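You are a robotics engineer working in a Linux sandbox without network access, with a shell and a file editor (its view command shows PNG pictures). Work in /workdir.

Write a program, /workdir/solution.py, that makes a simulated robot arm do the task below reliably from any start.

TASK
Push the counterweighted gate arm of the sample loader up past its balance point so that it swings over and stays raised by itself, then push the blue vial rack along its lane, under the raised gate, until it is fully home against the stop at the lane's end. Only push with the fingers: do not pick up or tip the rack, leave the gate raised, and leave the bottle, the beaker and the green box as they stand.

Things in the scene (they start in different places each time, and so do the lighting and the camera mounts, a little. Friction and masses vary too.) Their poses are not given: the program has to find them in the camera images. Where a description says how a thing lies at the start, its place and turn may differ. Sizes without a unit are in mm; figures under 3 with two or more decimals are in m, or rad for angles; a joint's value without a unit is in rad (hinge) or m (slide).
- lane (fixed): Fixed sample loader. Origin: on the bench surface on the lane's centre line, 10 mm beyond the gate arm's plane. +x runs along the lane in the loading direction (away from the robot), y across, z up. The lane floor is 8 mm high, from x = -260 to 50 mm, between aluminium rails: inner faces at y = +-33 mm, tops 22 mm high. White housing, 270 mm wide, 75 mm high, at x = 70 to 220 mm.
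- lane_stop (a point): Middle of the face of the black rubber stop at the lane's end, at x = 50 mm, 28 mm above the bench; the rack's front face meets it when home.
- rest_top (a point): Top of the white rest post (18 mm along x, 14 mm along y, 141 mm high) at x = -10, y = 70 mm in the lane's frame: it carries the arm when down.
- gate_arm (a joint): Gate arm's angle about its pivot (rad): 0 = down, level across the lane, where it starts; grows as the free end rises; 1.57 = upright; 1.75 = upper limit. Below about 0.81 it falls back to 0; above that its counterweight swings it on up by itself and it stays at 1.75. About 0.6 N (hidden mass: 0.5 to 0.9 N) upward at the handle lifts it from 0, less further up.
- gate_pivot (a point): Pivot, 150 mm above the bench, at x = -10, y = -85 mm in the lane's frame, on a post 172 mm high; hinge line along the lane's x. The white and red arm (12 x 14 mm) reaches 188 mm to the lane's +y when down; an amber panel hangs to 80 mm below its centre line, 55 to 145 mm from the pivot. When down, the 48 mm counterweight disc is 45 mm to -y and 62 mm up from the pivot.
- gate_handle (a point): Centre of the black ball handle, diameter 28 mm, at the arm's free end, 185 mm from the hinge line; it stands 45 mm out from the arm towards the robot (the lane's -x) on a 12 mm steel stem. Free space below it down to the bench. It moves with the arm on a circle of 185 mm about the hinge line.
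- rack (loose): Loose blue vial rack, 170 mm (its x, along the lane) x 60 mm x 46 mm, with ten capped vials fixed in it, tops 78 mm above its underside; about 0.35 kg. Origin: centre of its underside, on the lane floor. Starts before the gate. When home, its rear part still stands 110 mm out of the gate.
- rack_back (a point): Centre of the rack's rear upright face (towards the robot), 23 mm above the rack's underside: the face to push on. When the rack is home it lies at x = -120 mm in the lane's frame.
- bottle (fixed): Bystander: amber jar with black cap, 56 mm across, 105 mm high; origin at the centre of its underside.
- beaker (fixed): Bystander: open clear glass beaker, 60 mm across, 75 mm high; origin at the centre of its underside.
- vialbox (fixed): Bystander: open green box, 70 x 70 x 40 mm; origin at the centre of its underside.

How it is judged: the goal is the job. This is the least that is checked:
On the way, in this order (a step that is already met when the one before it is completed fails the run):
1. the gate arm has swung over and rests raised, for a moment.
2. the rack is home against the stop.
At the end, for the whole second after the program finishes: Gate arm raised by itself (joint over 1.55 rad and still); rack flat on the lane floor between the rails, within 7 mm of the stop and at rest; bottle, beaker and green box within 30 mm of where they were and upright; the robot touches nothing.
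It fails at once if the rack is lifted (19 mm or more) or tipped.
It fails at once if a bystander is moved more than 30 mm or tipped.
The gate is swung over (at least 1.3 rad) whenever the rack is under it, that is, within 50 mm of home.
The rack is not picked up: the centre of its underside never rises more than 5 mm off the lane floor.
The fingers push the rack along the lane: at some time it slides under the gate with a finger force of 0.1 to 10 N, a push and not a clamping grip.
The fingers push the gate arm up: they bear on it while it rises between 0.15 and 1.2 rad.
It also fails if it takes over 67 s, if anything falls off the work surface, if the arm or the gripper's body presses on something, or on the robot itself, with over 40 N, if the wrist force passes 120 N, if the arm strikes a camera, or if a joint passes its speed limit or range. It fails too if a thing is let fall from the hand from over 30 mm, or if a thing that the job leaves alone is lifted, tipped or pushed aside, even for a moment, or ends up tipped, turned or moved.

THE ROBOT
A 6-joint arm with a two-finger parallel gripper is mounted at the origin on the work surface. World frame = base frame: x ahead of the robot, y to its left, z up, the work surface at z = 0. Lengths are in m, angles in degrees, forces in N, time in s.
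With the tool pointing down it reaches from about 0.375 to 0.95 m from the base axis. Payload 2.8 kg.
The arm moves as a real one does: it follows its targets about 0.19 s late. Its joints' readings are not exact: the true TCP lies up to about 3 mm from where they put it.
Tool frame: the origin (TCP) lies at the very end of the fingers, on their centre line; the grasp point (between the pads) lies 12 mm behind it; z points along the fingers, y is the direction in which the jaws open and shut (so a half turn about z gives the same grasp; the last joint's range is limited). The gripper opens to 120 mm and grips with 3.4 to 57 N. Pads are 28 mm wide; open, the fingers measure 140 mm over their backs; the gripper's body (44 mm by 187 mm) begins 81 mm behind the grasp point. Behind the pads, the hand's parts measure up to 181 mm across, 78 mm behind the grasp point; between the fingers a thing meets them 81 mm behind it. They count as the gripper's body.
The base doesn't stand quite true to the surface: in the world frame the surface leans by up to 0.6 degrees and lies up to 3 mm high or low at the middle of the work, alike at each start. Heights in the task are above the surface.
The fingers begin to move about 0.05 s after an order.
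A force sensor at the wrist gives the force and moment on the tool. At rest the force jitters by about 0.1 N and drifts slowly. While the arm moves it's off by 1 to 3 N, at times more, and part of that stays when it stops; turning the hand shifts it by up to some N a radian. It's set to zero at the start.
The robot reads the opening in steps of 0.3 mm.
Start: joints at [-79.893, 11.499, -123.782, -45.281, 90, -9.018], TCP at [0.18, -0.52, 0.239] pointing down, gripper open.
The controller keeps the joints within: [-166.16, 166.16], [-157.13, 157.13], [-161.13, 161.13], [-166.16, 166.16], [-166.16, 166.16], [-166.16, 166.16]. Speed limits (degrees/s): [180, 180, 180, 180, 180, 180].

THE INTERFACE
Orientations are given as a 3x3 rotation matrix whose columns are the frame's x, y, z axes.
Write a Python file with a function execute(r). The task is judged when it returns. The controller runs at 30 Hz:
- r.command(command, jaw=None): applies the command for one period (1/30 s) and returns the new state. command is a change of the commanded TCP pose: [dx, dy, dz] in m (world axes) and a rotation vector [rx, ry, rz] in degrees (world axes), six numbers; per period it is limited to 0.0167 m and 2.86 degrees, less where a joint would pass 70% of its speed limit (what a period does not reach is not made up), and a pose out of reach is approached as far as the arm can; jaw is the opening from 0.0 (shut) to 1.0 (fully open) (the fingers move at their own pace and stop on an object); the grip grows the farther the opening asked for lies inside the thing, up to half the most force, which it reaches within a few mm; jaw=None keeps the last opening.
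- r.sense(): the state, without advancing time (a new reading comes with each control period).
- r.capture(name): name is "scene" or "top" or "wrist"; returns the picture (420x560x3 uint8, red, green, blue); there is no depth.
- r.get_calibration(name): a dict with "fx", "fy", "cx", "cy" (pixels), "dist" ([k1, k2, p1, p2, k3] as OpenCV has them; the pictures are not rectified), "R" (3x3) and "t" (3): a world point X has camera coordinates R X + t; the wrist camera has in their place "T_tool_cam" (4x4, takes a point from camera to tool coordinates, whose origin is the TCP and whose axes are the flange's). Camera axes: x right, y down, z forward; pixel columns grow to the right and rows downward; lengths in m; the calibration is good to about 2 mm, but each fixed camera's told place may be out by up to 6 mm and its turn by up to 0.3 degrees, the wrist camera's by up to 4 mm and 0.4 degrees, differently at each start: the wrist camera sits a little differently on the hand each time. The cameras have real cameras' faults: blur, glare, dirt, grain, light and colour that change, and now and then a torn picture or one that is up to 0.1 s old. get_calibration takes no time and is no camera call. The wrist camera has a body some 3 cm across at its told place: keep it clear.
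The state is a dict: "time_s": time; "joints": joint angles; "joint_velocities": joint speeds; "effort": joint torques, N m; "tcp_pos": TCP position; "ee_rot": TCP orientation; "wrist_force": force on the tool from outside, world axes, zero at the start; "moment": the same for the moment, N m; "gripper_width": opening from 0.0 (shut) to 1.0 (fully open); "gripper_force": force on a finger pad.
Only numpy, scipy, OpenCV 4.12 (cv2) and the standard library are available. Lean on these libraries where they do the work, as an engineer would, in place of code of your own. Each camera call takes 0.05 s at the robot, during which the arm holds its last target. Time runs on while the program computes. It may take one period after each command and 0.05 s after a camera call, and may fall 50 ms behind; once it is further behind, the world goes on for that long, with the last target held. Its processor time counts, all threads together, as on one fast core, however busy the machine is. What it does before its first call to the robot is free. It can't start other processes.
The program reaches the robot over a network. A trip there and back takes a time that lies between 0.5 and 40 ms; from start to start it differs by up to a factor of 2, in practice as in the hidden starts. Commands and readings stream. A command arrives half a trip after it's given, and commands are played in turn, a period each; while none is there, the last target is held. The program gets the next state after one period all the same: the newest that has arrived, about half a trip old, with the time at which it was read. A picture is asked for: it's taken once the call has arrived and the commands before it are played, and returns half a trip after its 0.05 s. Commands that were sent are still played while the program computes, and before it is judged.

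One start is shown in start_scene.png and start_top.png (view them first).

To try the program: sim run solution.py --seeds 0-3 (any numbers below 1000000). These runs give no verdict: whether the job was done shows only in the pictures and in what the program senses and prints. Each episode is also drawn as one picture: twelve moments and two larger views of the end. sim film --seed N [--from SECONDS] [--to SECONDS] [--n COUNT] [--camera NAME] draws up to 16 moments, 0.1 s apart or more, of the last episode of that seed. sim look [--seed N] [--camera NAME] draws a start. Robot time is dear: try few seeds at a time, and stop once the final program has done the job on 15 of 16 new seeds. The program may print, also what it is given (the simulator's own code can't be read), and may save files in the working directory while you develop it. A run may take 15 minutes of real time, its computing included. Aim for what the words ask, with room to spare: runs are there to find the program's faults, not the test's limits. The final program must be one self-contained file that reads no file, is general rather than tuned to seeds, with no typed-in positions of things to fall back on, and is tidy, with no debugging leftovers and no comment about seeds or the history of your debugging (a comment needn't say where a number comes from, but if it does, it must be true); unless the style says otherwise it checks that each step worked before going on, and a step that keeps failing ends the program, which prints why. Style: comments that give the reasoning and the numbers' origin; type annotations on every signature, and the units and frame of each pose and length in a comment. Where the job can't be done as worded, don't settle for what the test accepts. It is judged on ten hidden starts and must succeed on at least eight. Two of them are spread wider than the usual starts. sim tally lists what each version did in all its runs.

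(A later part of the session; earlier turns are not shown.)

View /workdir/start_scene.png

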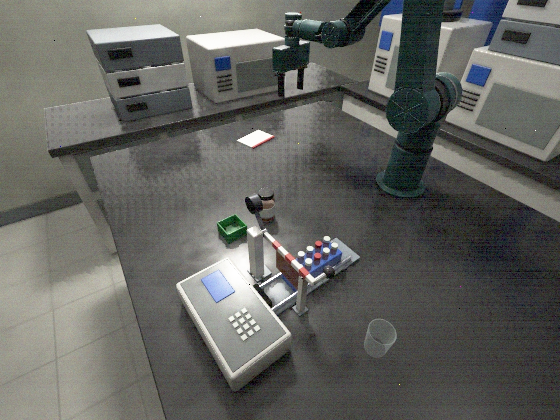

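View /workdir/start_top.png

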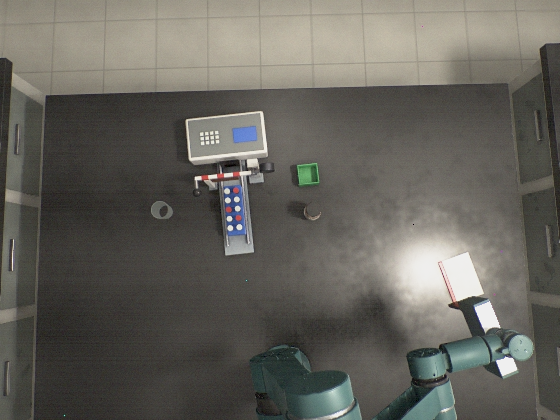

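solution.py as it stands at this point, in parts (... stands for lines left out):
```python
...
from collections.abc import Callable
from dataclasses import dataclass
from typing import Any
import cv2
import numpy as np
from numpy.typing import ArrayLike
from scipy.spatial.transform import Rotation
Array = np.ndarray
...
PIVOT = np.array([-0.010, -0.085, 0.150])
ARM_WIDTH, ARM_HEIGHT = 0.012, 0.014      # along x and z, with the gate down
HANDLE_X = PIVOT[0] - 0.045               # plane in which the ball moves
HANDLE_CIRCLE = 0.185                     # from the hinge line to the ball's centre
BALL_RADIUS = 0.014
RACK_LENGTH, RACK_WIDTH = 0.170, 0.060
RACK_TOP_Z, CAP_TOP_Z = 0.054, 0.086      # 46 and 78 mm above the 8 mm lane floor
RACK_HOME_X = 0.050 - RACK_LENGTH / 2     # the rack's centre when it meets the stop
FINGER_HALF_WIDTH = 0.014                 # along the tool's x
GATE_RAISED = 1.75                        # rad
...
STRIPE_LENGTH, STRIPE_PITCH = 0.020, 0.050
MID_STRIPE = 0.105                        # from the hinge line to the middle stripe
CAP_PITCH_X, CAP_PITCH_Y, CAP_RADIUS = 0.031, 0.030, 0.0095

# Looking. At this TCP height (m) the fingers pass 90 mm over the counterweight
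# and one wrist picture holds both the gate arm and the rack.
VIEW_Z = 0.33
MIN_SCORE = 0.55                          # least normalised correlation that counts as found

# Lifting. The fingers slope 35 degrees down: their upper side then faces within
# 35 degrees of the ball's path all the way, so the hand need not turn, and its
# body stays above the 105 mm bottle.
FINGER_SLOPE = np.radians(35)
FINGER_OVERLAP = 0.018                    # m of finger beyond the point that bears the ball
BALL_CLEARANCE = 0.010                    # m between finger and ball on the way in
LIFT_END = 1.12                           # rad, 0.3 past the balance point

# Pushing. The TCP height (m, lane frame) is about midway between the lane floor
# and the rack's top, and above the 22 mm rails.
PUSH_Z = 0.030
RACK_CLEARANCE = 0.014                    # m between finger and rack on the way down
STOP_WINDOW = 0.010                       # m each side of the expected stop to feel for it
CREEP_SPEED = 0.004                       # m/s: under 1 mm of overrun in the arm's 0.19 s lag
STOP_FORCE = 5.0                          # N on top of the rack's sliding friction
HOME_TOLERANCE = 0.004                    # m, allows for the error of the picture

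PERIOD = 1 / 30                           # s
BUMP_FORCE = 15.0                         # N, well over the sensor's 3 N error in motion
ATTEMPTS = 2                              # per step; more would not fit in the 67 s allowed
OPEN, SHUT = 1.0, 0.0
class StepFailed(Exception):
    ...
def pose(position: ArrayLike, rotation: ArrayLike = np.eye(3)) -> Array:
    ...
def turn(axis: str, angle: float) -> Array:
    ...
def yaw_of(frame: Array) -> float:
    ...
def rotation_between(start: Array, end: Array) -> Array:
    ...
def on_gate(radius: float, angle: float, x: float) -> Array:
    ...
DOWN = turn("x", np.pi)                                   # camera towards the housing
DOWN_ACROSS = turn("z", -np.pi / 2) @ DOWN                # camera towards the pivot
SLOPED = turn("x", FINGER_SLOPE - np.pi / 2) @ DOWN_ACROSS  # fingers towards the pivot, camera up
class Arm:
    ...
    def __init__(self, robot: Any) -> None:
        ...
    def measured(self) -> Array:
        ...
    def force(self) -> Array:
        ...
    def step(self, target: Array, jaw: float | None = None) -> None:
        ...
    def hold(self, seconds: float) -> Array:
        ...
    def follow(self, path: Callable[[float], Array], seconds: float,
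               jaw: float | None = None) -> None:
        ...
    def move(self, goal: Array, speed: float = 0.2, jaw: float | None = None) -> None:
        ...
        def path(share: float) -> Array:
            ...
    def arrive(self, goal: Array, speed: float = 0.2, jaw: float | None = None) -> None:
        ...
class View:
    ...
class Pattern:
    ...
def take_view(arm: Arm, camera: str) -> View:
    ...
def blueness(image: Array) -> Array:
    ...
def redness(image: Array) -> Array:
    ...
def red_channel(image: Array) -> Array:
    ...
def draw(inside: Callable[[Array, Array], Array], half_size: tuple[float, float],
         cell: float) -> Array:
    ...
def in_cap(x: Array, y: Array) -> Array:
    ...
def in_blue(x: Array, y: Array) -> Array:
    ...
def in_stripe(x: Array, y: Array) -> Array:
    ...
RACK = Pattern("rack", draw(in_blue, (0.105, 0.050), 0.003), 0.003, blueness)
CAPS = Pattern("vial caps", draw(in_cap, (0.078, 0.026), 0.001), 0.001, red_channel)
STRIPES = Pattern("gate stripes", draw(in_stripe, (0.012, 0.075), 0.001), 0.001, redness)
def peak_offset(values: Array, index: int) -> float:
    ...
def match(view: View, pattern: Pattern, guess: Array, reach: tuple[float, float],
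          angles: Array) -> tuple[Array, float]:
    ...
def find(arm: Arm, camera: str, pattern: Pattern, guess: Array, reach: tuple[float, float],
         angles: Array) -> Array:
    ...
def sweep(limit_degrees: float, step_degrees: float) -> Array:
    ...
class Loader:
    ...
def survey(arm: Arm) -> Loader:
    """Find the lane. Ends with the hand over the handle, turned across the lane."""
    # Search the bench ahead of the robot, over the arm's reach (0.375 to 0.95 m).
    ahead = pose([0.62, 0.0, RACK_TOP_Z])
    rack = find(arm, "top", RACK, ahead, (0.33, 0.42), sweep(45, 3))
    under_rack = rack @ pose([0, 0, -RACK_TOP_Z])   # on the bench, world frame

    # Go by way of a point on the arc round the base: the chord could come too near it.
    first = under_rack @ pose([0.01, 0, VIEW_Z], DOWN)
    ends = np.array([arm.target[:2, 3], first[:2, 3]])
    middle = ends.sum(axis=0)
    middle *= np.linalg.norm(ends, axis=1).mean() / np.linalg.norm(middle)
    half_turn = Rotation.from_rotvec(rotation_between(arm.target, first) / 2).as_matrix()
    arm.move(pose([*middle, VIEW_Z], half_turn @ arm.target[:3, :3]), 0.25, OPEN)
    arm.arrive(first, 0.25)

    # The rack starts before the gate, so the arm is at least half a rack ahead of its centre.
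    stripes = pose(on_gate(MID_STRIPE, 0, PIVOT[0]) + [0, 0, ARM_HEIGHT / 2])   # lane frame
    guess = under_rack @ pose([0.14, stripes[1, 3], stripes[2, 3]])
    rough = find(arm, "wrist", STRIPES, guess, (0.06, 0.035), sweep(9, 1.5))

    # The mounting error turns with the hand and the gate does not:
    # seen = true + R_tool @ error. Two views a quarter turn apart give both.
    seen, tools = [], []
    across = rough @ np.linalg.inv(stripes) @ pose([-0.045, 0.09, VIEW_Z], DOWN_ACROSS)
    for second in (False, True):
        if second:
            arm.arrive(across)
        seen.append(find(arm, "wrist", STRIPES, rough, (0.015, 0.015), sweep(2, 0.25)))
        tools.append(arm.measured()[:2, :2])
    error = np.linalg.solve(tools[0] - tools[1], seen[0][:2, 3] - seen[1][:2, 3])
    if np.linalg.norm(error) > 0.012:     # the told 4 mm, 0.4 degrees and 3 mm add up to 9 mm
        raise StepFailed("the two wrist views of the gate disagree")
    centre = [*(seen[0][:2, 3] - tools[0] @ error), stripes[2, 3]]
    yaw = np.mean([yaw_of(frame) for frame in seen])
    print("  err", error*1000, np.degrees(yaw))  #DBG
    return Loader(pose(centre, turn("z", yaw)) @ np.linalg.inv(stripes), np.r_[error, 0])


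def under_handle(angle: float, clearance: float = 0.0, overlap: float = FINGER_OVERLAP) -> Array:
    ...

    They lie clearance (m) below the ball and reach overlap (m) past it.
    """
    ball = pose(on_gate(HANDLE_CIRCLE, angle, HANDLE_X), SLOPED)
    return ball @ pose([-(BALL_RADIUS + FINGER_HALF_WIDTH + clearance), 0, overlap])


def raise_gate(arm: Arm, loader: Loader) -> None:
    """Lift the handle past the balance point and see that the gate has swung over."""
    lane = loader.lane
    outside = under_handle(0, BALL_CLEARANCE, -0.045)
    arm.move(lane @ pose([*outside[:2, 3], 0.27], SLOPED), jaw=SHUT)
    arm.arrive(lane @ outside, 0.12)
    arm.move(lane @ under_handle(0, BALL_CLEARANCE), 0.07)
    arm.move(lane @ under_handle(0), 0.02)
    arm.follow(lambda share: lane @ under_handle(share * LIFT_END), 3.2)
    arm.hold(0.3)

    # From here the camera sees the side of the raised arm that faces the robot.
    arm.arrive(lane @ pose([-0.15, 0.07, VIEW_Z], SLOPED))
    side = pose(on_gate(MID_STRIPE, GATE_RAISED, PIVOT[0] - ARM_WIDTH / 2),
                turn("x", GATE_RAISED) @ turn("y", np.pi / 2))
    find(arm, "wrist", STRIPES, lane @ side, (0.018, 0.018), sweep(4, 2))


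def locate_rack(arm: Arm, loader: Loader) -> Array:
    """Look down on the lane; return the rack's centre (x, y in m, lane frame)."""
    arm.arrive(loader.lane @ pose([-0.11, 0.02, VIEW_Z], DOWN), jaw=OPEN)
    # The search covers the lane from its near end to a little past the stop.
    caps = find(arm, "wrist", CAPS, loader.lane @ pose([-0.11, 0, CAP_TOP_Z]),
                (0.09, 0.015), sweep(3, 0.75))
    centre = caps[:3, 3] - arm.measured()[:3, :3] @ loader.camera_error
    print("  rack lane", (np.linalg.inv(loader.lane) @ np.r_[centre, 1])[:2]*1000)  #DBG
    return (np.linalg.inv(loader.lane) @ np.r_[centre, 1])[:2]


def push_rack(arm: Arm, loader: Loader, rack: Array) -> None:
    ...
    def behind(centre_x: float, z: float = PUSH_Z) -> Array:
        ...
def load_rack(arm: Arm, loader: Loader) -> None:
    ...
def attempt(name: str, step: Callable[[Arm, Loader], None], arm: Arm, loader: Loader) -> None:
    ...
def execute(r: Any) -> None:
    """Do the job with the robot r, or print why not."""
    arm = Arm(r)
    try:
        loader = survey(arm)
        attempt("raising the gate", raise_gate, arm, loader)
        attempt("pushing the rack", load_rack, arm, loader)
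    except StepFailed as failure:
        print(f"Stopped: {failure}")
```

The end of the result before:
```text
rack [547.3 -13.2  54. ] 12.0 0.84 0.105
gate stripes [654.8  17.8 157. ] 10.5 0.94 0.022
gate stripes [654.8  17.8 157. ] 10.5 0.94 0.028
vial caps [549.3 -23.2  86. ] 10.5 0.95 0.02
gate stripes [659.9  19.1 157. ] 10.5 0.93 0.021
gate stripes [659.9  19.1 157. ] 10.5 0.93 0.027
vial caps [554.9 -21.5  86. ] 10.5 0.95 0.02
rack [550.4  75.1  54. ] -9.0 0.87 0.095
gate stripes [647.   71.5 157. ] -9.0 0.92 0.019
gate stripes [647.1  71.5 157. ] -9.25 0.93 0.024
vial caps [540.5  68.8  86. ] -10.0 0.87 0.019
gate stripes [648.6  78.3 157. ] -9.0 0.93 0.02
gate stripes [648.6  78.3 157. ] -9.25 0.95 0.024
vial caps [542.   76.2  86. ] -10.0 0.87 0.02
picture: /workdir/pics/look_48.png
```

```bash
cd /workdir; cat > off2.py <<'E'
import pickle,numpy as np,cv2
from solution import *
c=pickle.load(open('data/s_5794.pkl','rb'))['cal']['top']
K=np.array([[c['fx'],0,c['cx']],[0,c['fy'],c['cy']],[0,0,1]]);T=pose(c['t'],c['R']);tiles=[]
for i in range(9,49):
    im=cv2.imread(f'pics/look_{i}.png')
    p,s=match(View(im[...,::-1].astype(np.float32),K,np.array(c['dist']),T),RACK,pose([.62,0,.054]),(.33,.42),sweep(45,3))
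    print(i,(p[:2,3]*1e3).round(),np.degrees(yaw_of(p)).round(),round(s,2),end=' | ')
    X=(T@p@np.array([[.085,.03,0,1],[.085,-.03,0,1],[-.085,-.03,0,1],[-.085,.03,0,1]]).T)[:3]
    u=(K@X);u=(u[:2]/u[2]).T
    cv2.polylines(im,[u.round().astype(np.int32)],True,(0,255,255));tiles.append(im[90:290,160:400])
cv2.imwrite('m.png',np.vstack([np.hstack(tiles[k:k+8]) for k in range(0,40,8)]))
E
python3 off2.py; cat solution.py tail.py > dev.py; sim run dev.py --seeds 1
```

View /workdir/m.png

```text
9 [557.  35.] -12.0 0.85 | 10 [ 554. -151.] 0.0 0.81 | 11 [542. 161.] -3.0 0.76 | 12 [563. -25.] 9.0 0.86 | 13 [518. 125.] -9.0 0.84 | 14 [525.  26.] -3.0 0.87 | 15 [ 528. -111.] 0.0 0.88 | 16 [521.  -4.] 6.0 0.91 | 17 [518.  93.] -6.0 0.84 | 18 [522.  21.] -6.0 0.86 | 19 [552.  70.] 0.0 0.85 | 20 [536.  26.] 3.0 0.87 | 21 [541.  98.] -12.0 0.81 | 22 [ 480. -172.] 0.0 0.83 | 23 [ 507. -134.] 3.0 0.78 | 24 [ 536. -103.] 6.0 0.79 | 25 [542.  22.] 12.0 0.83 | 26 [ 500. -106.] -3.0 0.86 | 27 [532.  94.] -6.0 0.84 | 28 [572. 165.] -9.0 0.75 | 29 [ 489. -103.] 3.0 0.87 | 30 [500.  48.] 0.0 0.89 | 31 [551.  43.] -6.0 0.91 | 32 [557. -39.] -9.0 0.84 | 33 [547. -16.] 6.0 0.85 | 34 [560. -99.] -6.0 0.78 | 35 [532.  -4.] 12.0 0.9 | 36 [541.  14.] 9.0 0.87 | 37 [542. -15.] -3.0 0.9 | 38 [ 533. -165.] 9.0 0.84 | 39 [523. -34.] -3.0 0.9 | 40 [568.  44.] -9.0 0.8 | 41 [499.  38.] 9.0 0.89 | 42 [504.  47.] 3.0 0.9 | 43 [531. -22.] 6.0 0.9 | 44 [ 494. -123.] 9.0 0.82 | 45 [573. -93.] -3.0 0.83 | 46 [576. -35.] 3.0 0.89 | 47 [508. -21.] 9.0 0.91 | 48 [522. 161.] -12.0 0.84 | seed 1: ran (32.83 s, 0.09 s of it while the program computed)
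  peaks (forces smoothed over 0.04 s; joint_speed as a share of its limit): {'wrist_N': 12.38, 'joint_speed': 0.48}
  printed:
      rack 0.84 [547.3 -13.2  54. ] 12.00 t=0.2
      gate stripes 0.96 [654.5  16.8 157. ] 10.50 t=4.7
      gate stripes 0.97 [654.7  16.9 157. ] 10.50 t=4.9
      gate stripes 0.95 [659.9  19.4 157. ] 10.50 t=7.5
      err [-3.46619794 -2.06473354] 10.499999999999998
      gate stripes 0.67 [673.  -95.6 253. ] 100.50 t=16.5
    raising the gate: done
      vial caps 0.93 [549.3 -24.1  86. ] 10.50 t=19.2
      rack lane [-121.09216412   -1.26235154]
      stop True 0.13333333333327008 [-1.36671404 -0.07715766  0.06705139] [-0.80218984  0.06642609  1.77308948] 28.4417
      vial caps 0.97 [634.2  -8.1  86. ] 10.50 t=31.4
      rack lane [-34.71330079  -0.98151736]
    pushing the rack: done
    id 5794 J [ -80.   -0. -146.  -98.   35.  -28.] [  24.   44. -107.  -24.   90.  112.]
seed 1 drawn, picture: /workdir/pics/film_3_1.png
1 run
```

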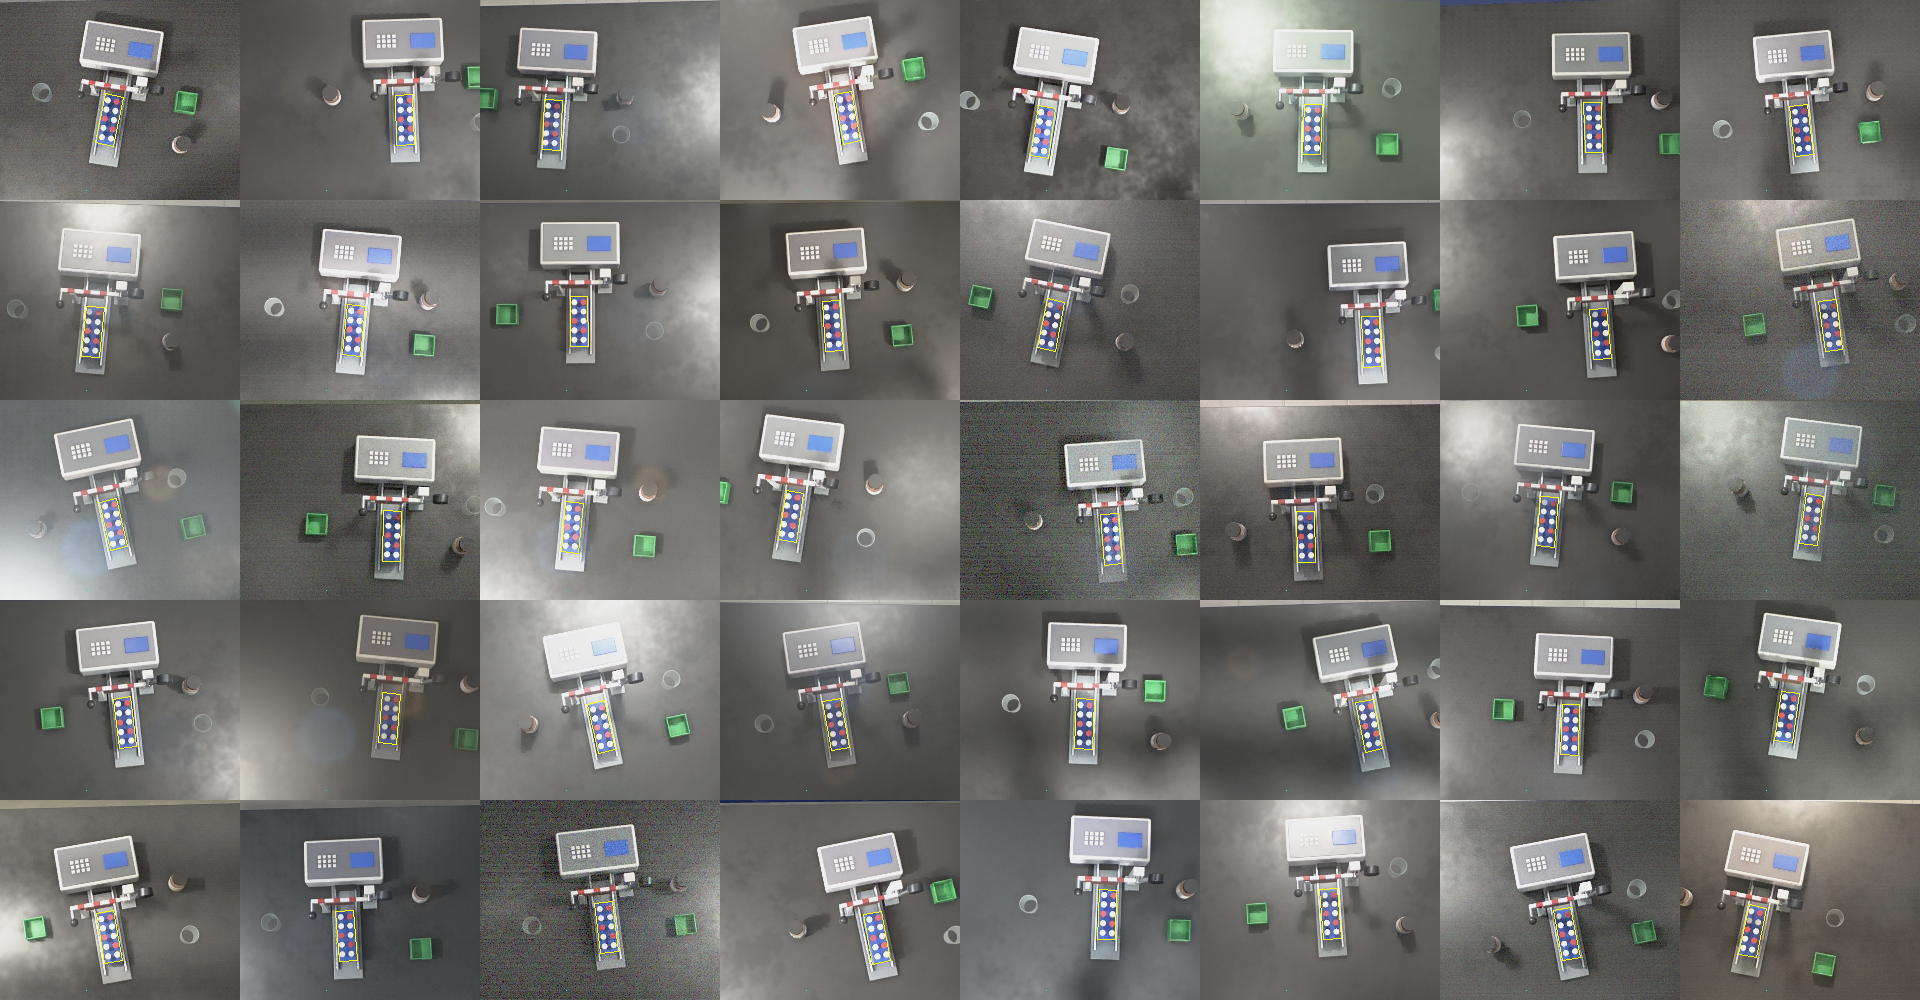

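```bash
cd /workdir; sim film --seed 1 --from 10.5 --to 16 --n 12 --camera wrist; sim film --seed 1 --from 10.5 --to 16 --n 12; cat > log.py <<'E'
import pickle,sys,numpy as np,cv2
np.set_printoptions(precision=1,suppress=True,linewidth=150)
V,L,im,c=pickle.load(open(f'data/r_{sys.argv[1]}.pkl','rb'))
a,b,k=map(float,sys.argv[2:5])
for s,t in L[::int(k)]:
    if a<s['time_s']<b:print(round(s['time_s'],2),s['tcp_pos']*1e3,(t[:3,3]-s['tcp_pos'])*1e3,s['wrist_force'],round(s['gripper_force'],1))
I=[v[1][...,::-1] for v in V][1:]+[im[...,::-1]]
while len(I)%3:I.append(I[0]*0)
cv2.imwrite('m.png',np.vstack([np.hstack(I[k:k+3]) for k in range(0,len(I),3)]))
E
python3 log.py 5794 11.5 15.5 4;python3 log.py 5794 22 29 3
```

View /workdir/pics/film_3_1.png

View /workdir/m.png

```text
picture: /workdir/pics/part_0_1.png
picture: /workdir/pics/part_1_1.png
11.59 [597.4  88.3 110.2] [ 2.  -0.9  6.6] [-1.1  0.3  0.4] 0.0
11.72 [598.5  87.5 113.9] [ 0.9 -0.1  4.5] [-0.5  0.2  0.5] 0.4
11.86 [598.7  87.5 116. ] [ 0.7 -0.2  5.9] [-1.6  1.3  0.4] 0.5
11.99 [599.8  87.6 120.2] [-0.3 -0.5  6.9] [-0.9  0.2  0.5] 0.7
12.12 [599.7  87.5 124.6] [-0.2 -0.9  9.3] [ 0.   2.6 -0.5] 1.0
12.26 [599.7  87.4 130.6] [ 0.  -1.7 11.4] [-0.3  5.4  0.3] 1.4
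12.39 [599.7  85.9 138.2] [ 0.3 -1.7 13.2] [0.5 1.9 0.3] 0.8
12.53 [599.9  84.5 146.8] [ 0.6 -2.5 14.8] [-0.6  2.5  1.2] 0.8
12.66 [600.1  82.5 156.5] [ 0.9 -3.5 16. ] [-0.1  1.7  1.4] 0.6
12.79 [600.6  79.8 167. ] [ 1.1 -4.8 16.8] [-0.6  1.2  1.1] 0.5
12.93 [601.2  76.3 178. ] [ 1.4 -6.1 17.3] [1.3 1.6 1.9] 0.4
13.06 [602.   71.9 189.3] [ 1.7 -7.4 17.3] [-0.5  1.7  0.7] 0.3
13.19 [603.   66.7 200.7] [ 1.9 -8.8 17. ] [-0.2  1.7  1.1] 0.3
13.32 [604.1  60.5 211.9] [ 2.2 -9.9 16.4] [0.4 1.8 0.2] 0.2
13.46 [605.4  53.6 222.6] [  2.3 -10.8  15.5] [-0.2 -0.3  1. ] 0.2
13.59 [606.3  45.9 232.2] [  3.  -11.4  14.9] [-0.6 -0.2  0.3] 0.1
13.72 [607.1  37.9 240.6] [  3.7 -11.6  14.5] [-0.1  0.1 -0.1] 0.1
13.86 [609.3  29.7 249.9] [  3.  -11.7  12.2] [ 0.4  0.5 -0.5] 0.1
13.99 [611.   21.5 257.7] [  2.7 -11.4  10.4] [0.5 0.4 0.9] 0.0
14.12 [612.6  13.6 264.3] [  2.5 -10.7   8.7] [0.4 0.3 0.7] 0.0
14.26 [614.1   6.1 269.8] [ 2.2 -9.6  7.1] [-0.4 -0.6  2.1] 0.0
14.39 [615.3  -0.6 274.2] [ 1.9 -8.   5.7] [-0.1  0.2  1.4] 0.0
14.53 [616.4  -6.3 277.7] [ 1.5 -6.1  4.2] [-0.5  0.8  0.8] 0.0
14.66 [617.3 -10.8 280.2] [ 1.1 -3.9  2.8] [0.4 0.2 1. ] 0.0
14.79 [617.8 -13.8 281.8] [ 0.6 -1.5  1.5] [ 0.4 -0.2  0.9] 0.0
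14.93 [618.1 -15.1 282.5] [ 0.4 -0.1  0.8] [-0.1  0.   0.8] 0.0
15.06 [618.1 -15.5 282.7] [0.3 0.2 0.5] [0.1 0.4 0.7] 0.0
15.19 [618.  -15.6 282.8] [-10.7   6.    5.3] [-0.   0.2  0.2] 0.0
15.32 [612.3 -15.7 286.6] [-31.4  19.7  13.1] [ 1.4 -1.4 -0.2] 0.0
15.46 [592.7  -5.7 294.9] [-43.4  25.8  18.7] [-0.2 -0.   0.5] 0.0
22.04 [441.1 -44.8 124.5] [-0.3  0.1 -8.6] [0.6 0.3 0.9] 0.0
22.14 [441.3 -45.1 121.1] [ -0.3   0.3 -13.8] [0.8 1.  0.4] 0.0
22.24 [441.3 -45.1 114.9] [ -0.2   0.3 -17.9] [1.1 0.9 0.8] 0.0
22.34 [441.3 -45.2 106.4] [ -0.1   0.4 -20.9] [-0.4 -0.   1.6] 0.0
22.44 [441.5 -45.3  96.3] [ -0.2   0.5 -22.6] [1.5 0.2 1.5] 0.0
22.54 [441.6 -45.3  85. ] [ -0.1   0.5 -23. ] [0.6 0.3 0.6] 0.0
22.64 [440.8 -45.1  73. ] [  0.8   0.3 -21.7] [-0.4 -1.7  1.9] 0.0
22.74 [439.1 -44.7  60.9] [  2.5  -0.2 -18.9] [ 0.3 -0.9  0.5] 0.0
22.84 [437.1 -44.   49.7] [  4.6  -0.8 -14.7] [-0.2  1.3  0.8] 0.0
22.94 [437.3 -44.1  40.8] [ 4.4 -0.7 -9.9] [0.5 0.9 1.6] 0.0
23.04 [437.5 -44.2  34. ] [ 4.5 -0.6 -4. ] [ 0.2  0.4 -0.3] 0.0
23.14 [439.1 -44.7  30.9] [ 5.4  0.4 -0.9] [ 0.1  0.3 -0.1] 0.0
23.24 [441.1 -45.3  30. ] [ 7.6  1.7 -0. ] [0.1 0.3 0.6] 0.0
23.34 [445.8 -45.5  31.2] [ 7.   2.7 -1.2] [-1.1  0.2  0.8] 0.0
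23.44 [449.7 -44.5  30.7] [ 5.7  2.2 -0.7] [0.1 0.4 0.2] 0.0
23.54 [452.5 -43.3  29.7] [3.4 1.  0.3] [0.4 0.7 0.4] 0.0
23.64 [453.8 -42.7  29. ] [3.3 0.7 1. ] [-1.4  0.1  1.6] 0.5
23.74 [454.6 -42.2  28.5] [4.9 0.6 1.5] [-1.2 -0.2  1.8] 0.6
23.84 [455.9 -41.8  28.2] [6.7 0.8 1.8] [-0.8 -0.2  0.2] 0.4
23.94 [458.7 -41.3  28.7] [7.9 1.1 1.3] [-0.1  0.4 -0. ] 0.3
24.04 [462.3 -40.9  29.2] [8.7 1.5 0.8] [-0.3  0.9 -0.2] 0.3
24.14 [466.4 -40.2  29.6] [9.7 1.7 0.4] [-1.2  0.9  0.2] 0.3
24.24 [471.1 -39.4  29.7] [10.5  1.9  0.3] [-0.2 -0.1  0. ] 0.3
24.34 [476.1 -38.5  29.8] [11.1  2.1  0.2] [ 0.1 -1.6  0.1] 0.3
24.44 [481.5 -37.5  29.9] [11.5  2.1  0.1] [-0.  -0.   0.1] 0.3
24.54 [487.1 -36.5  29.9] [11.7  2.2  0.1] [ 0.1 -0.2 -0.9] 0.3
24.64 [492.8 -35.4  29.9] [11.6  2.2  0.1] [-0.6  0.4 -0.8] 0.3
24.74 [498.6 -34.4  30. ] [11.2  2.1 -0. ] [ 0.4  1.  -1. ] 0.3
24.84 [504.4 -33.4  30.2] [10.5  2.1 -0.2] [-0.8  0.6 -0.3] 0.3
24.94 [510.  -32.4  30.7] [ 9.4  2.  -0.7] [-0.2  0.4 -0.8] 0.3
25.04 [515.2 -31.6  31.2] [ 8.1  1.8 -1.2] [-0.4  0.3  0.2] 0.3
25.14 [520.  -30.8  31.7] [ 6.5  1.7 -1.7] [0.5 0.4 0.6] 0.3
25.24 [524.1 -30.1  32.2] [ 4.7  1.4 -2.2] [-0.5 -0.2  0.4] 0.3
25.34 [527.4 -29.6  32.3] [ 2.7  1.2 -2.3] [-0.8  0.2  1.7] 0.5
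25.44 [529.1 -29.2  31.4] [ 1.2  0.7 -1.4] [-1.1 -0.2  1.9] 0.6
25.54 [530.  -28.9  30.8] [ 0.4  0.4 -0.8] [-0.8 -0.1  1.3] 0.6
25.64 [530.2 -28.7  30.4] [ 0.2  0.3 -0.4] [-0.7 -0.1  1.8] 0.6
25.74 [530.2 -28.6  30.2] [ 0.1  0.2 -0.2] [-0.8 -0.3  1.6] 0.6
25.84 [530.3 -28.5  30.1] [ 0.1  0.1 -0.1] [-0.9  0.1  2. ] 0.7
25.94 [530.3 -28.5  30. ] [ 0.2  0.1 -0. ] [-0.4 -0.   1.5] 0.4
26.04 [530.3 -28.5  30. ] [ 0.6  0.2 -0. ] [-0.9 -0.1  2. ] 0.6
26.14 [530.6 -28.4  30. ] [ 0.7  0.1 -0. ] [-0.5 -0.2  1. ] 0.5
26.24 [530.8 -28.3  30. ] [0.9 0.1 0. ] [-0.5  0.1  1.5] 0.6
26.34 [531.2 -28.2  30. ] [0.9 0.1 0. ] [-0.7  0.4  1.7] 0.6
26.44 [531.6 -28.1  30. ] [0.9 0.1 0. ] [-0.9  0.2  1.5] 0.6
26.54 [532. -28.  30.] [0.9 0.  0. ] [-1.1  0.1  1.3] 0.5
26.64 [532.4 -27.9  30. ] [ 0.8  0.  -0. ] [-0.8  0.1  1.8] 0.6
26.74 [532.8 -27.8  30. ] [ 0.9 -0.   0. ] [-0.9 -0.1  1.6] 0.5
26.84 [533.2 -27.8  30. ] [0.9 0.  0. ] [-1.1  0.   1.6] 0.5
26.94 [533.6 -27.7  30. ] [ 0.8 -0.   0. ] [-1.   0.4  1.6] 0.5
27.04 [534.  -27.6  30. ] [ 0.9 -0.   0. ] [-0.9  0.3  1.7] 0.5
27.14 [534.4 -27.5  30. ] [ 0.8 -0.   0. ] [-0.8  0.1  1.3] 0.5
27.24 [534.8 -27.4  30. ] [ 0.9 -0.   0. ] [-0.8  0.3  1.5] 0.5
27.34 [535.2 -27.4  30. ] [ 0.9 -0.   0. ] [-0.7  0.2  1.2] 0.5
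27.44 [535.6 -27.3  30. ] [ 0.8 -0.   0. ] [-0.9  0.4  1.2] 0.5
27.54 [536.  -27.2  30. ] [ 0.8 -0.   0. ] [-0.4  0.2  1.2] 0.5
27.64 [536.3 -27.1  29.9] [ 0.9 -0.   0.1] [-0.5  0.2  0.7] 0.5
27.74 [536.7 -27.   29.9] [ 0.9 -0.1  0.1] [-0.9  0.1  1.3] 0.5
27.84 [537.1 -27.   30. ] [ 0.9 -0.   0. ] [-0.8  0.3  1.1] 0.5
27.94 [537.5 -26.9  29.9] [ 0.9 -0.1  0.1] [-0.6  0.3  1. ] 0.5
28.04 [537.9 -26.8  30. ] [ 0.8 -0.   0. ] [-0.6  0.4  0.8] 0.4
28.14 [538.3 -26.8  30. ] [ 0.9 -0.   0. ] [-0.4  0.3  1. ] 0.4
28.24 [538.7 -26.7  30. ] [ 0.9 -0.   0. ] [-0.5  0.2  0.7] 0.4
28.34 [538.8 -26.7  30. ] [1.1 0.1 0. ] [-2.9  0.1  3.2] 1.7
28.44 [538.9 -26.8  29.9] [1.5 0.2 0.1] [-6.  -0.1  6.4] 3.2
28.54 [538.9 -26.8  29.9] [-0.4 -0.1  0.1] [-8.5 -0.5  8.8] 4.4
28.64 [538.9 -26.8  29.9] [-4.4 -0.8  0.1] [-8.3 -0.4  8.8] 4.4
28.74 [538.9 -26.9  29.9] [-9.8 -1.8  0.1] [-6.9 -0.4  7.5] 3.6
28.84 [536.6 -25.6  29.5] [-12.7  -4.    0.5] [0.9 0.9 1.2] 0.0
28.94 [529.9 -25.7  28.3] [-9.  -4.5  1.7] [-0.5  0.6  1.7] 0.0
```

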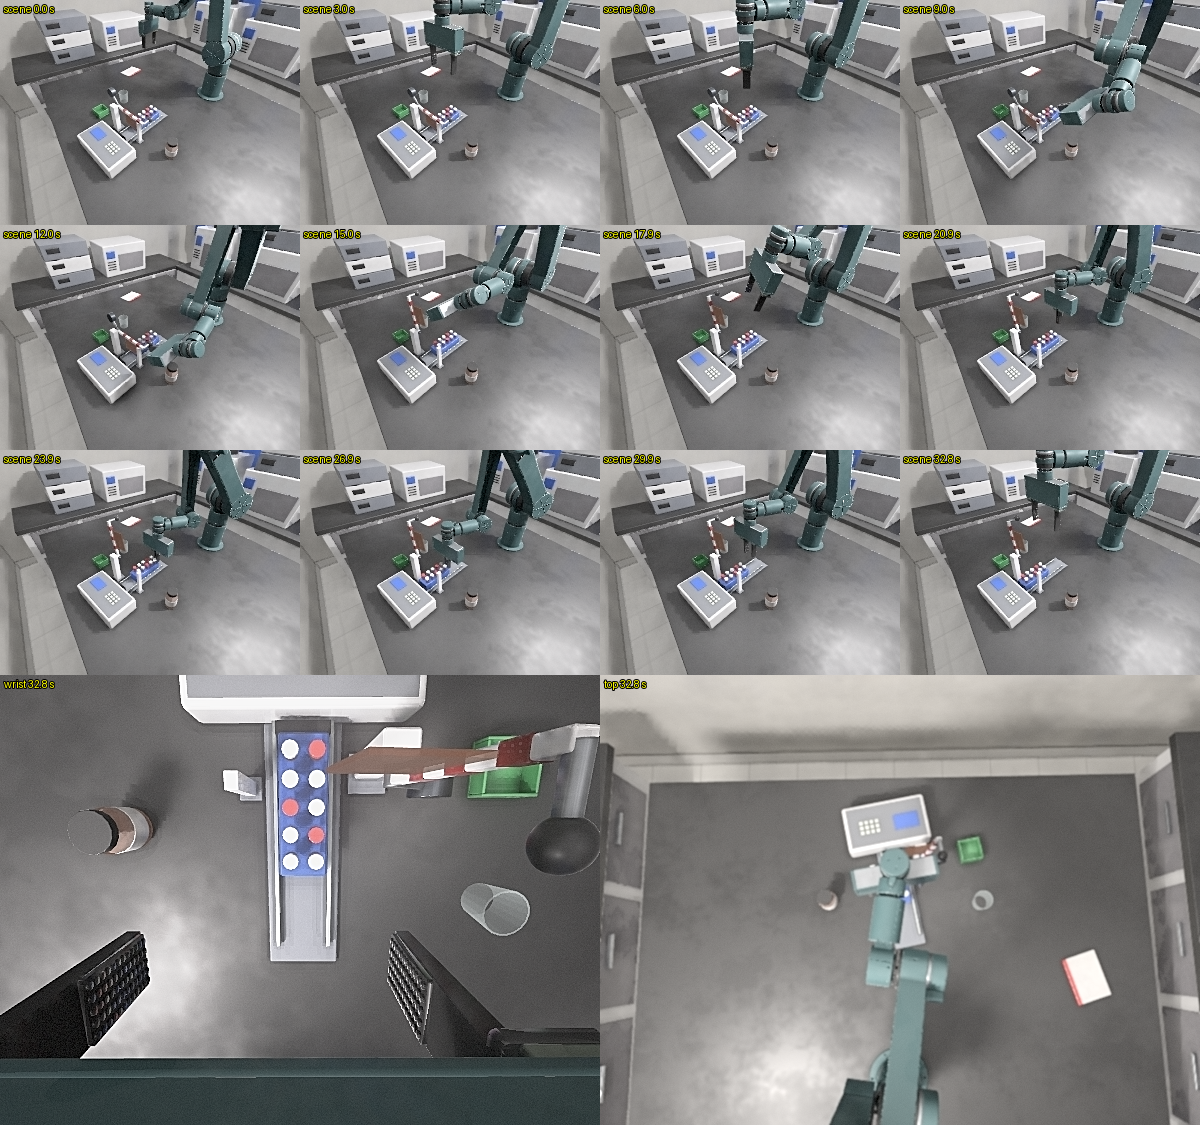

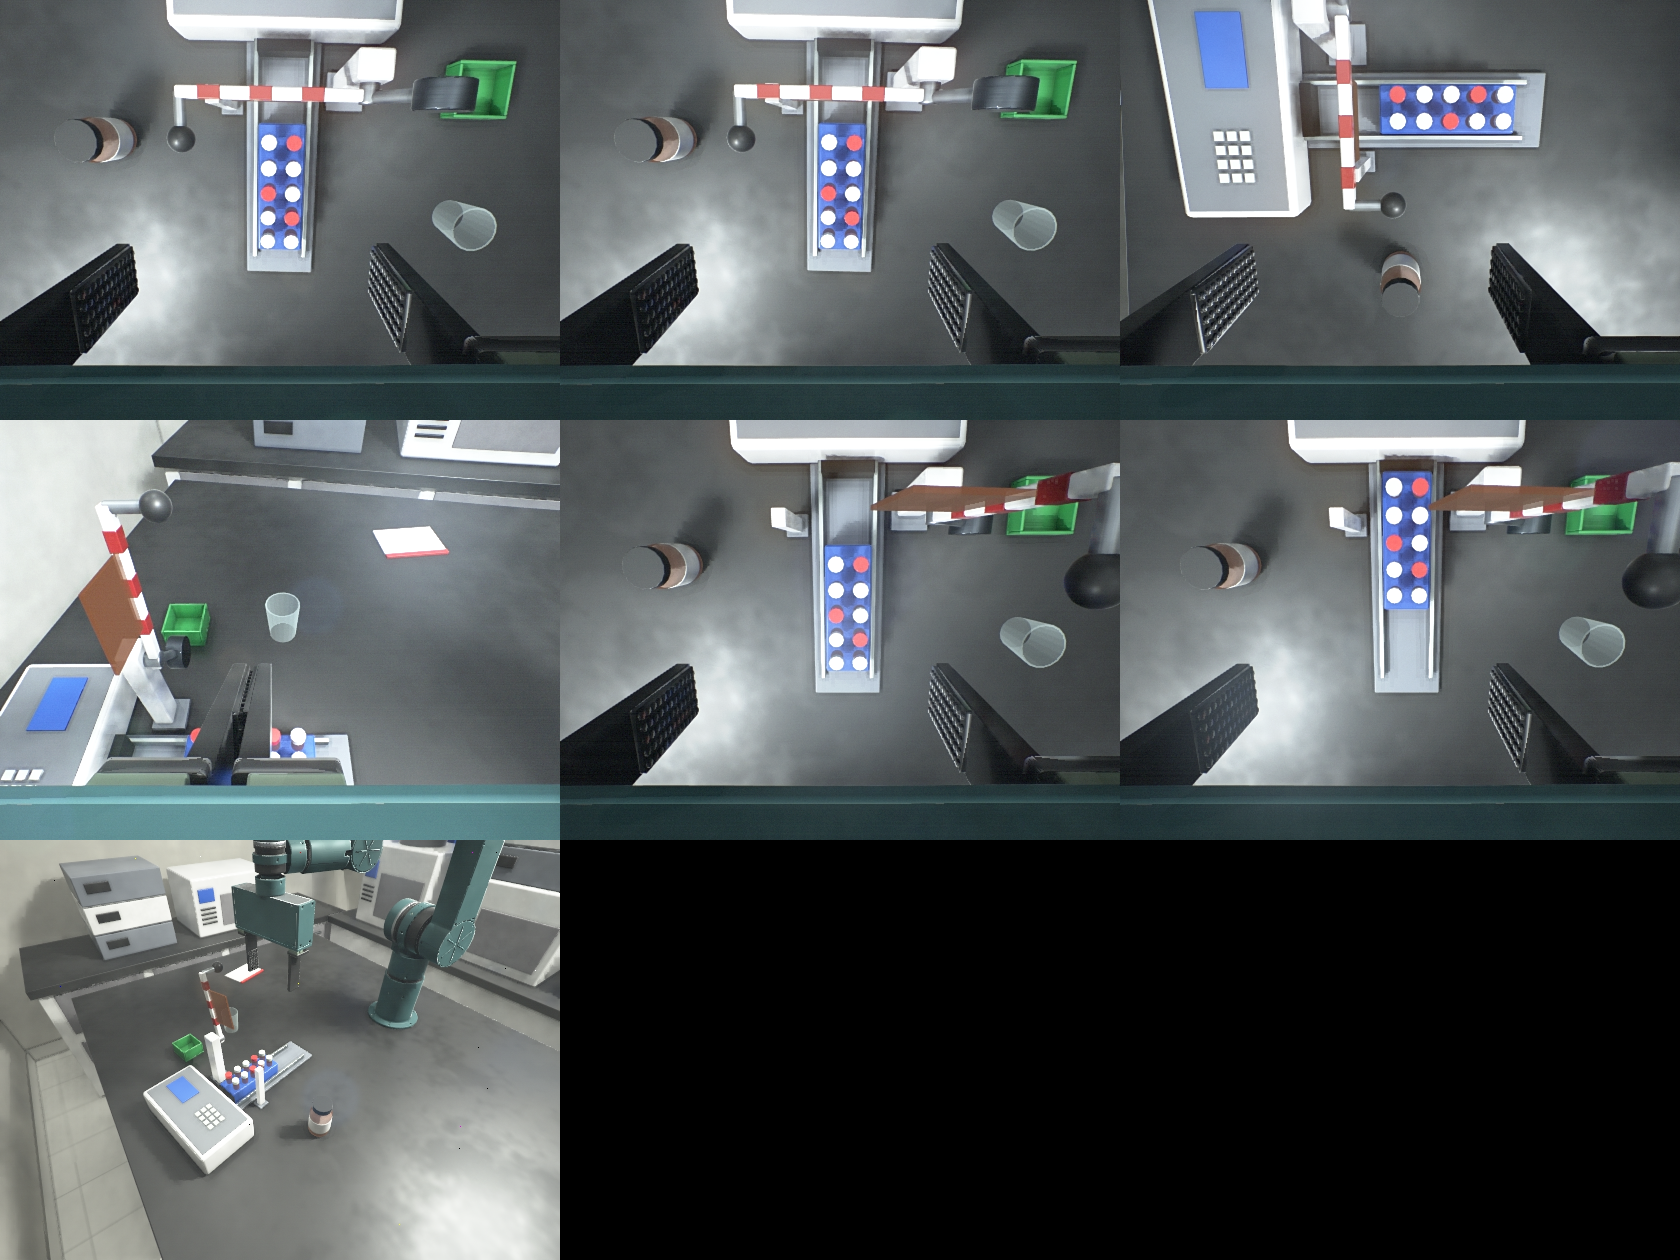

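View /workdir/pics/part_0_1.png

View /workdir/pics/part_1_1.png

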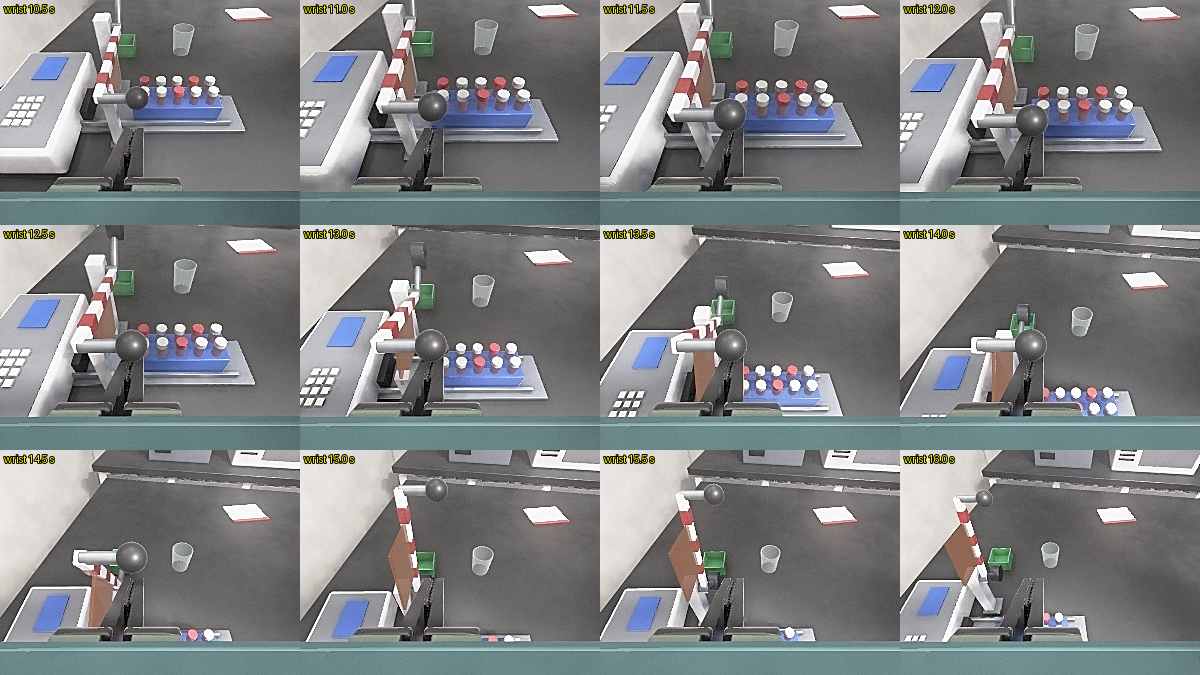

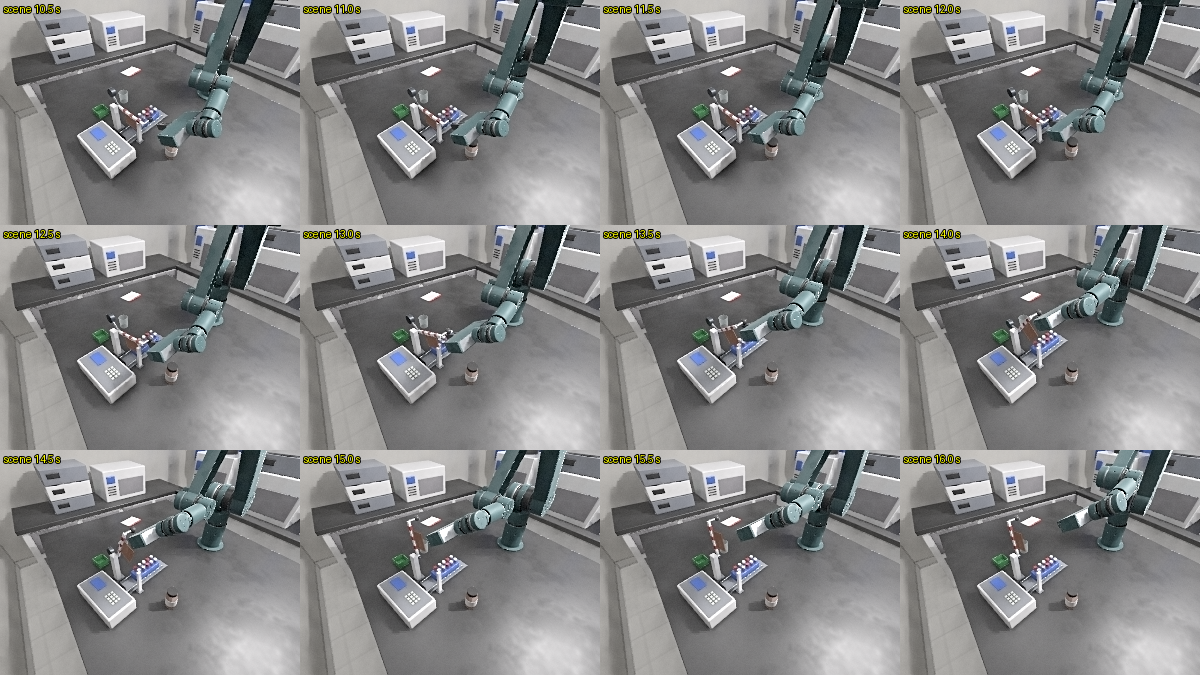

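```bash
cd /workdir; cat > kin.py <<'E'
import pickle,numpy as np
from scipy.optimize import least_squares
V,L,im,c=pickle.load(open('data/r_5794.pkl','rb'))
S=[s for s,t in L if s['ee_rot'][2,2]<-.9998]
J=np.radians([s['joints'] for s in S]);P=np.array([s['tcp_pos'] for s in S])
def fk(p,J):
    a,b,d,o,h=p;q2=J[:,1];q3=q2-J[:,2]
    return np.c_[a*np.sin(q2)+b*np.sin(q3)+d,np.full(len(J),o),a*np.cos(q2)+b*np.cos(q3)+h]
c1,s1=np.cos(J[:,0]),np.sin(J[:,0]);Q=np.c_[c1*P[:,0]+s1*P[:,1],-s1*P[:,0]+c1*P[:,1],P[:,2]]
r=least_squares(lambda p:(fk(p,J)-Q).ravel(),[.4,.4,.1,.1,-.2]);print(r.x,np.abs(r.fun).max())
a,b,d,o,h=r.x
for z in(.03,.126,.33):
  for R in(.44,.40,.375,.35,.33,.31):
    u=np.sqrt(R*R-o*o)-d;w=z-h;j3=np.arccos((u*u+w*w-a*a-b*b)/2/a/b);print(z,R,np.degrees(j3).round(1),end=' | ')
  print()
E
python3 kin.py
cat > off3.py <<'E'
import pickle,glob,numpy as np
from solution import *
for f in glob.glob('data/r_*.pkl'):
    V,L,im,c=pickle.load(open(f,'rb'))
    W=[View(v[1].astype(np.float32),*v[2:5]) for v in V]
    p,_=match(W[0],RACK,pose([.62,0,.054]),(.33,.42),sweep(45,3))
    q,_=match(W[1],STRIPES,p@pose([.14,.02,.103]),(.06,.035),sweep(9,1.5))
    lane=q@pose([.01,-.02,-.157])
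    for hw in(.012,.005):
      P=Pattern('s',draw(in_stripe,(hw,.075),.001),.001,redness)
      out=[]
      for w in W[1:]:
        arm=lane@pose(on_gate(MID_STRIPE,1.75,-.01),turn('x',1.75))
        eye=np.linalg.inv(w.from_world@arm)[:3,3]
        g=arm@pose([0,0,0],turn('y',np.arctan2(eye[0],eye[2])))
        out.append(round(match(w,P,g,(.012,.015),sweep(4,2))[1],2))
      print(f,hw,out)
E
python3 off3.py
```

```text
[0.41953749 0.37020968 0.19945782 0.08621713 0.09064791] 0.004344549151007127
0.03 0.44 145.4 | 0.03 0.4 151.4 | 0.03 0.375 155.2 | 0.03 0.35 158.9 | 0.03 0.33 161.9 | 0.03 0.31 164.8 | 
0.126 0.44 146.2 | 0.126 0.4 152.4 | 0.126 0.375 156.3 | 0.126 0.35 160.2 | 0.126 0.33 163.4 | 0.126 0.31 166.6 | 
0.33 0.44 130.6 | 0.33 0.4 134.9 | 0.33 0.375 137.3 | 0.33 0.35 139.5 | 0.33 0.33 141.1 | 0.33 0.31 142.4 | 
data/r_5794.pkl 0.012 [0.09, 0.1, 0.0, 0.82, 0.74, 0.74]
data/r_5794.pkl 0.005 [0.16, 0.17, 0.0, 0.9, 0.71, 0.7]
```

```bash
cd /workdir; python3 - <<'E'
s=open('solution.py').read()
old=s[s.index("    # From here the camera sees the side"):s.index("def locate_rack")]
s=s.replace(old,'''    # From here the camera has the whole raised arm in view, beside its panel.
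    arm.arrive(lane @ pose([-0.15, 0.07, VIEW_Z], SLOPED))
    check_gate_raised(arm, loader)


''')
s=s.replace('''def raise_gate(''','''def check_gate_raised(arm: Arm, loader: Loader) -> None:
    """Raise StepFailed unless the wrist camera sees the stripes where the raised arm has them."""
    gate = loader.lane @ pose(on_gate(MID_STRIPE, GATE_RAISED, PIVOT[0]), turn("x", GATE_RAISED))
    # The stripes go all round the arm, so look in the plane through it that faces the camera.
    camera = arm.measured() @ arm.robot.get_calibration("wrist")["T_tool_cam"]
    x, _, z = (np.linalg.inv(gate) @ camera)[:3, 3]
    facing = gate @ pose(np.zeros(3), turn("y", np.arctan2(x, z)))
    try:
        find(arm, "wrist", STRIPES, facing, (0.012, 0.015), sweep(4, 2))
    except StepFailed as failure:
        raise StepFailed(f"the gate is not seen raised: {failure}") from failure


def raise_gate(''')
s=s.replace('''        attempt("pushing the rack", load_rack, arm, loader)
''','''        attempt("pushing the rack", load_rack, arm, loader)
        check_gate_raised(arm, loader)
        print("Finished: the gate is raised and the rack is home.")
''')
s=s.replace("MIN_SCORE = 0.55 ","MIN_SCORE = 0.5  ").replace("STOP_FORCE = 5.0","STOP_FORCE = 3.5")
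s=s.replace("CREEP_SPEED = 0.004                       # m/s: under 1 mm of overrun in the arm's 0.19 s lag","CREEP_SPEED = 0.003                       # m/s: 0.6 mm of overrun in the arm's 0.19 s lag")
s=s.replace('''    # The rack starts before the gate, so the arm is at least half a rack ahead of its centre.''','''    # The rack starts before the gate: search from 80 to 200 mm ahead of its centre.''')
open('solution.py','w').write(s)
E
cat solution.py tail.py > dev.py; for s in 113 121 119 139; do sim run dev.py --seeds $s; done
```

```text
seed 113: ran (6.03 s, 0.07 s of it while the program computed)
  peaks (forces smoothed over 0.04 s; joint_speed as a share of its limit): {'wrist_N': 1.94, 'joint_speed': 0.22}
  printed:
      rack 0.83 [ 491.4 -157.6   54. ] 3.00 t=0.2
    Stopped: the arm stays 3 mm from [ 0.501 -0.157  0.33 ]
    id 12822 J [ -80.   -2. -124.  -45.   90.  -30.] [ -27.   12. -118.  -29.   90.   -9.]
seed 113 drawn, picture: /workdir/pics/film_4_113.png
1 run
seed 121: ran (35.65 s, 0.07 s of it while the program computed)
  peaks (forces smoothed over 0.04 s; joint_speed as a share of its limit): {'wrist_N': 9.53, 'joint_speed': 0.54}
  printed:
      rack 0.89 [508.9  27.2  54. ] 0.00 t=0.2
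      gate stripes 0.95 [621.8  52.  157. ] 3.00 t=4.7
      gate stripes 0.95 [621.8  52.  157. ] 2.50 t=4.9
      gate stripes 0.95 [618.6  54.  157. ] 2.25 t=7.3
      err [0.60913879 2.65791404] 2.3750000000000004
      gate stripes 0.80 [625.7 -67.9 246.1] -150.88 t=17.2
    raising the gate: done
      vial caps 0.91 [518.6  28.7  86. ] 2.38 t=20.0
      rack lane [-114.20757502    0.88436694]
      stop True 0.9000000000003103 [-1.23784082 -0.13707261  0.61345353] [-0.58915878 -0.43151805  0.25110559] 29.2583
      vial caps 0.93 [598.1  33.8  86. ] 2.38 t=34.0
      rack lane [-34.54942635   2.73669097]
    pushing the rack: done
      gate stripes 0.75 [627.4 -67.6 247.6] -166.08 t=34.3
    Finished: the gate is raised and the rack is home.
    id 16023 J [ -80.   -5. -152. -106.   36.  -11.] [ 27.  45. -95.  -1.  90. 129.]
seed 121 drawn, picture: /workdir/pics/film_5_121.png
1 run
seed 119: ran (36.53 s, 0.07 s of it while the program computed)
  peaks (forces smoothed over 0.04 s; joint_speed as a share of its limit): {'wrist_N': 10.2, 'joint_speed': 0.54}
  printed:
      rack 0.77 [560.9 181.2  54. ] -9.00 t=0.2
      gate stripes 0.96 [662.1 179.7 157. ] -7.50 t=5.4
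      gate stripes 0.97 [662.2 179.7 157. ] -8.00 t=5.6
      gate stripes 0.95 [666.4 187.8 157. ] -8.25 t=8.1
      err [-5.89729742  2.88325347] -8.125
      gate stripes 0.79 [648.3  60.6 239.2] -161.63 t=17.1
    raising the gate: done
      vial caps 0.89 [557.8 171.8  86. ] -8.87 t=21.6
      rack lane [-112.29767164   -2.43466609]
      stop True -1.099999999999747 [-1.11197056 -0.32930499 -1.33953068] [-1.58897267  0.31064094  1.54294258] 31.95
      vial caps 0.95 [634.3 160.5  86. ] -8.12 t=34.9
      rack lane [-34.91516923  -2.86171715]
    pushing the rack: done
      gate stripes 0.66 [644.8  60.1 245.7] -176.58 t=35.1
    Finished: the gate is raised and the rack is home.
    id 15341 J [ -80.    2. -138.  -90.   45.   -9.] [ 32.  58. -46.  34.  90. 146.]
seed 119 drawn, picture: /workdir/pics/film_6_119.png
1 run
seed 139: ran (36.12 s, 0.07 s of it while the program computed)
  peaks (forces smoothed over 0.04 s; joint_speed as a share of its limit): {'wrist_N': 10.03, 'joint_speed': 0.55}
  printed:
      rack 0.83 [517.4 148.3  54. ] -12.00 t=0.2
      gate stripes 0.98 [612.4 156.1 157. ] -9.00 t=5.2
      gate stripes 0.98 [612.4 156.1 157. ] -9.25 t=5.5
      gate stripes 0.96 [615.6 160.2 157. ] -9.50 t=7.9
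      err [-3.57713342  1.17087076] -9.375
      gate stripes 0.77 [596.8  36.7 241.1] -162.57 t=16.9
    raising the gate: done
      vial caps 0.91 [512.7 150.   86. ] -9.37 t=21.5
      rack lane [-107.39872075   -2.05672665]
      stop True 1.000000000000313 [-1.42147785  0.28914035  1.56065177] [-0.80064103 -0.2947311   0.06675134] 30.5917
      vial caps 0.93 [585.1 138.8  86. ] -9.37 t=34.5
      rack lane [-34.17992581  -1.33156705]
    pushing the rack: done
      gate stripes 0.69 [593.1  36.1 243. ] -177.83 t=34.7
    Finished: the gate is raised and the rack is home.
    id 32259 J [ -80.   -3. -147.  -98.   46.   -9.] [ 32.  51. -61.  28.  90. 147.]
seed 139 drawn, picture: /workdir/pics/film_7_139.png
1 run
```

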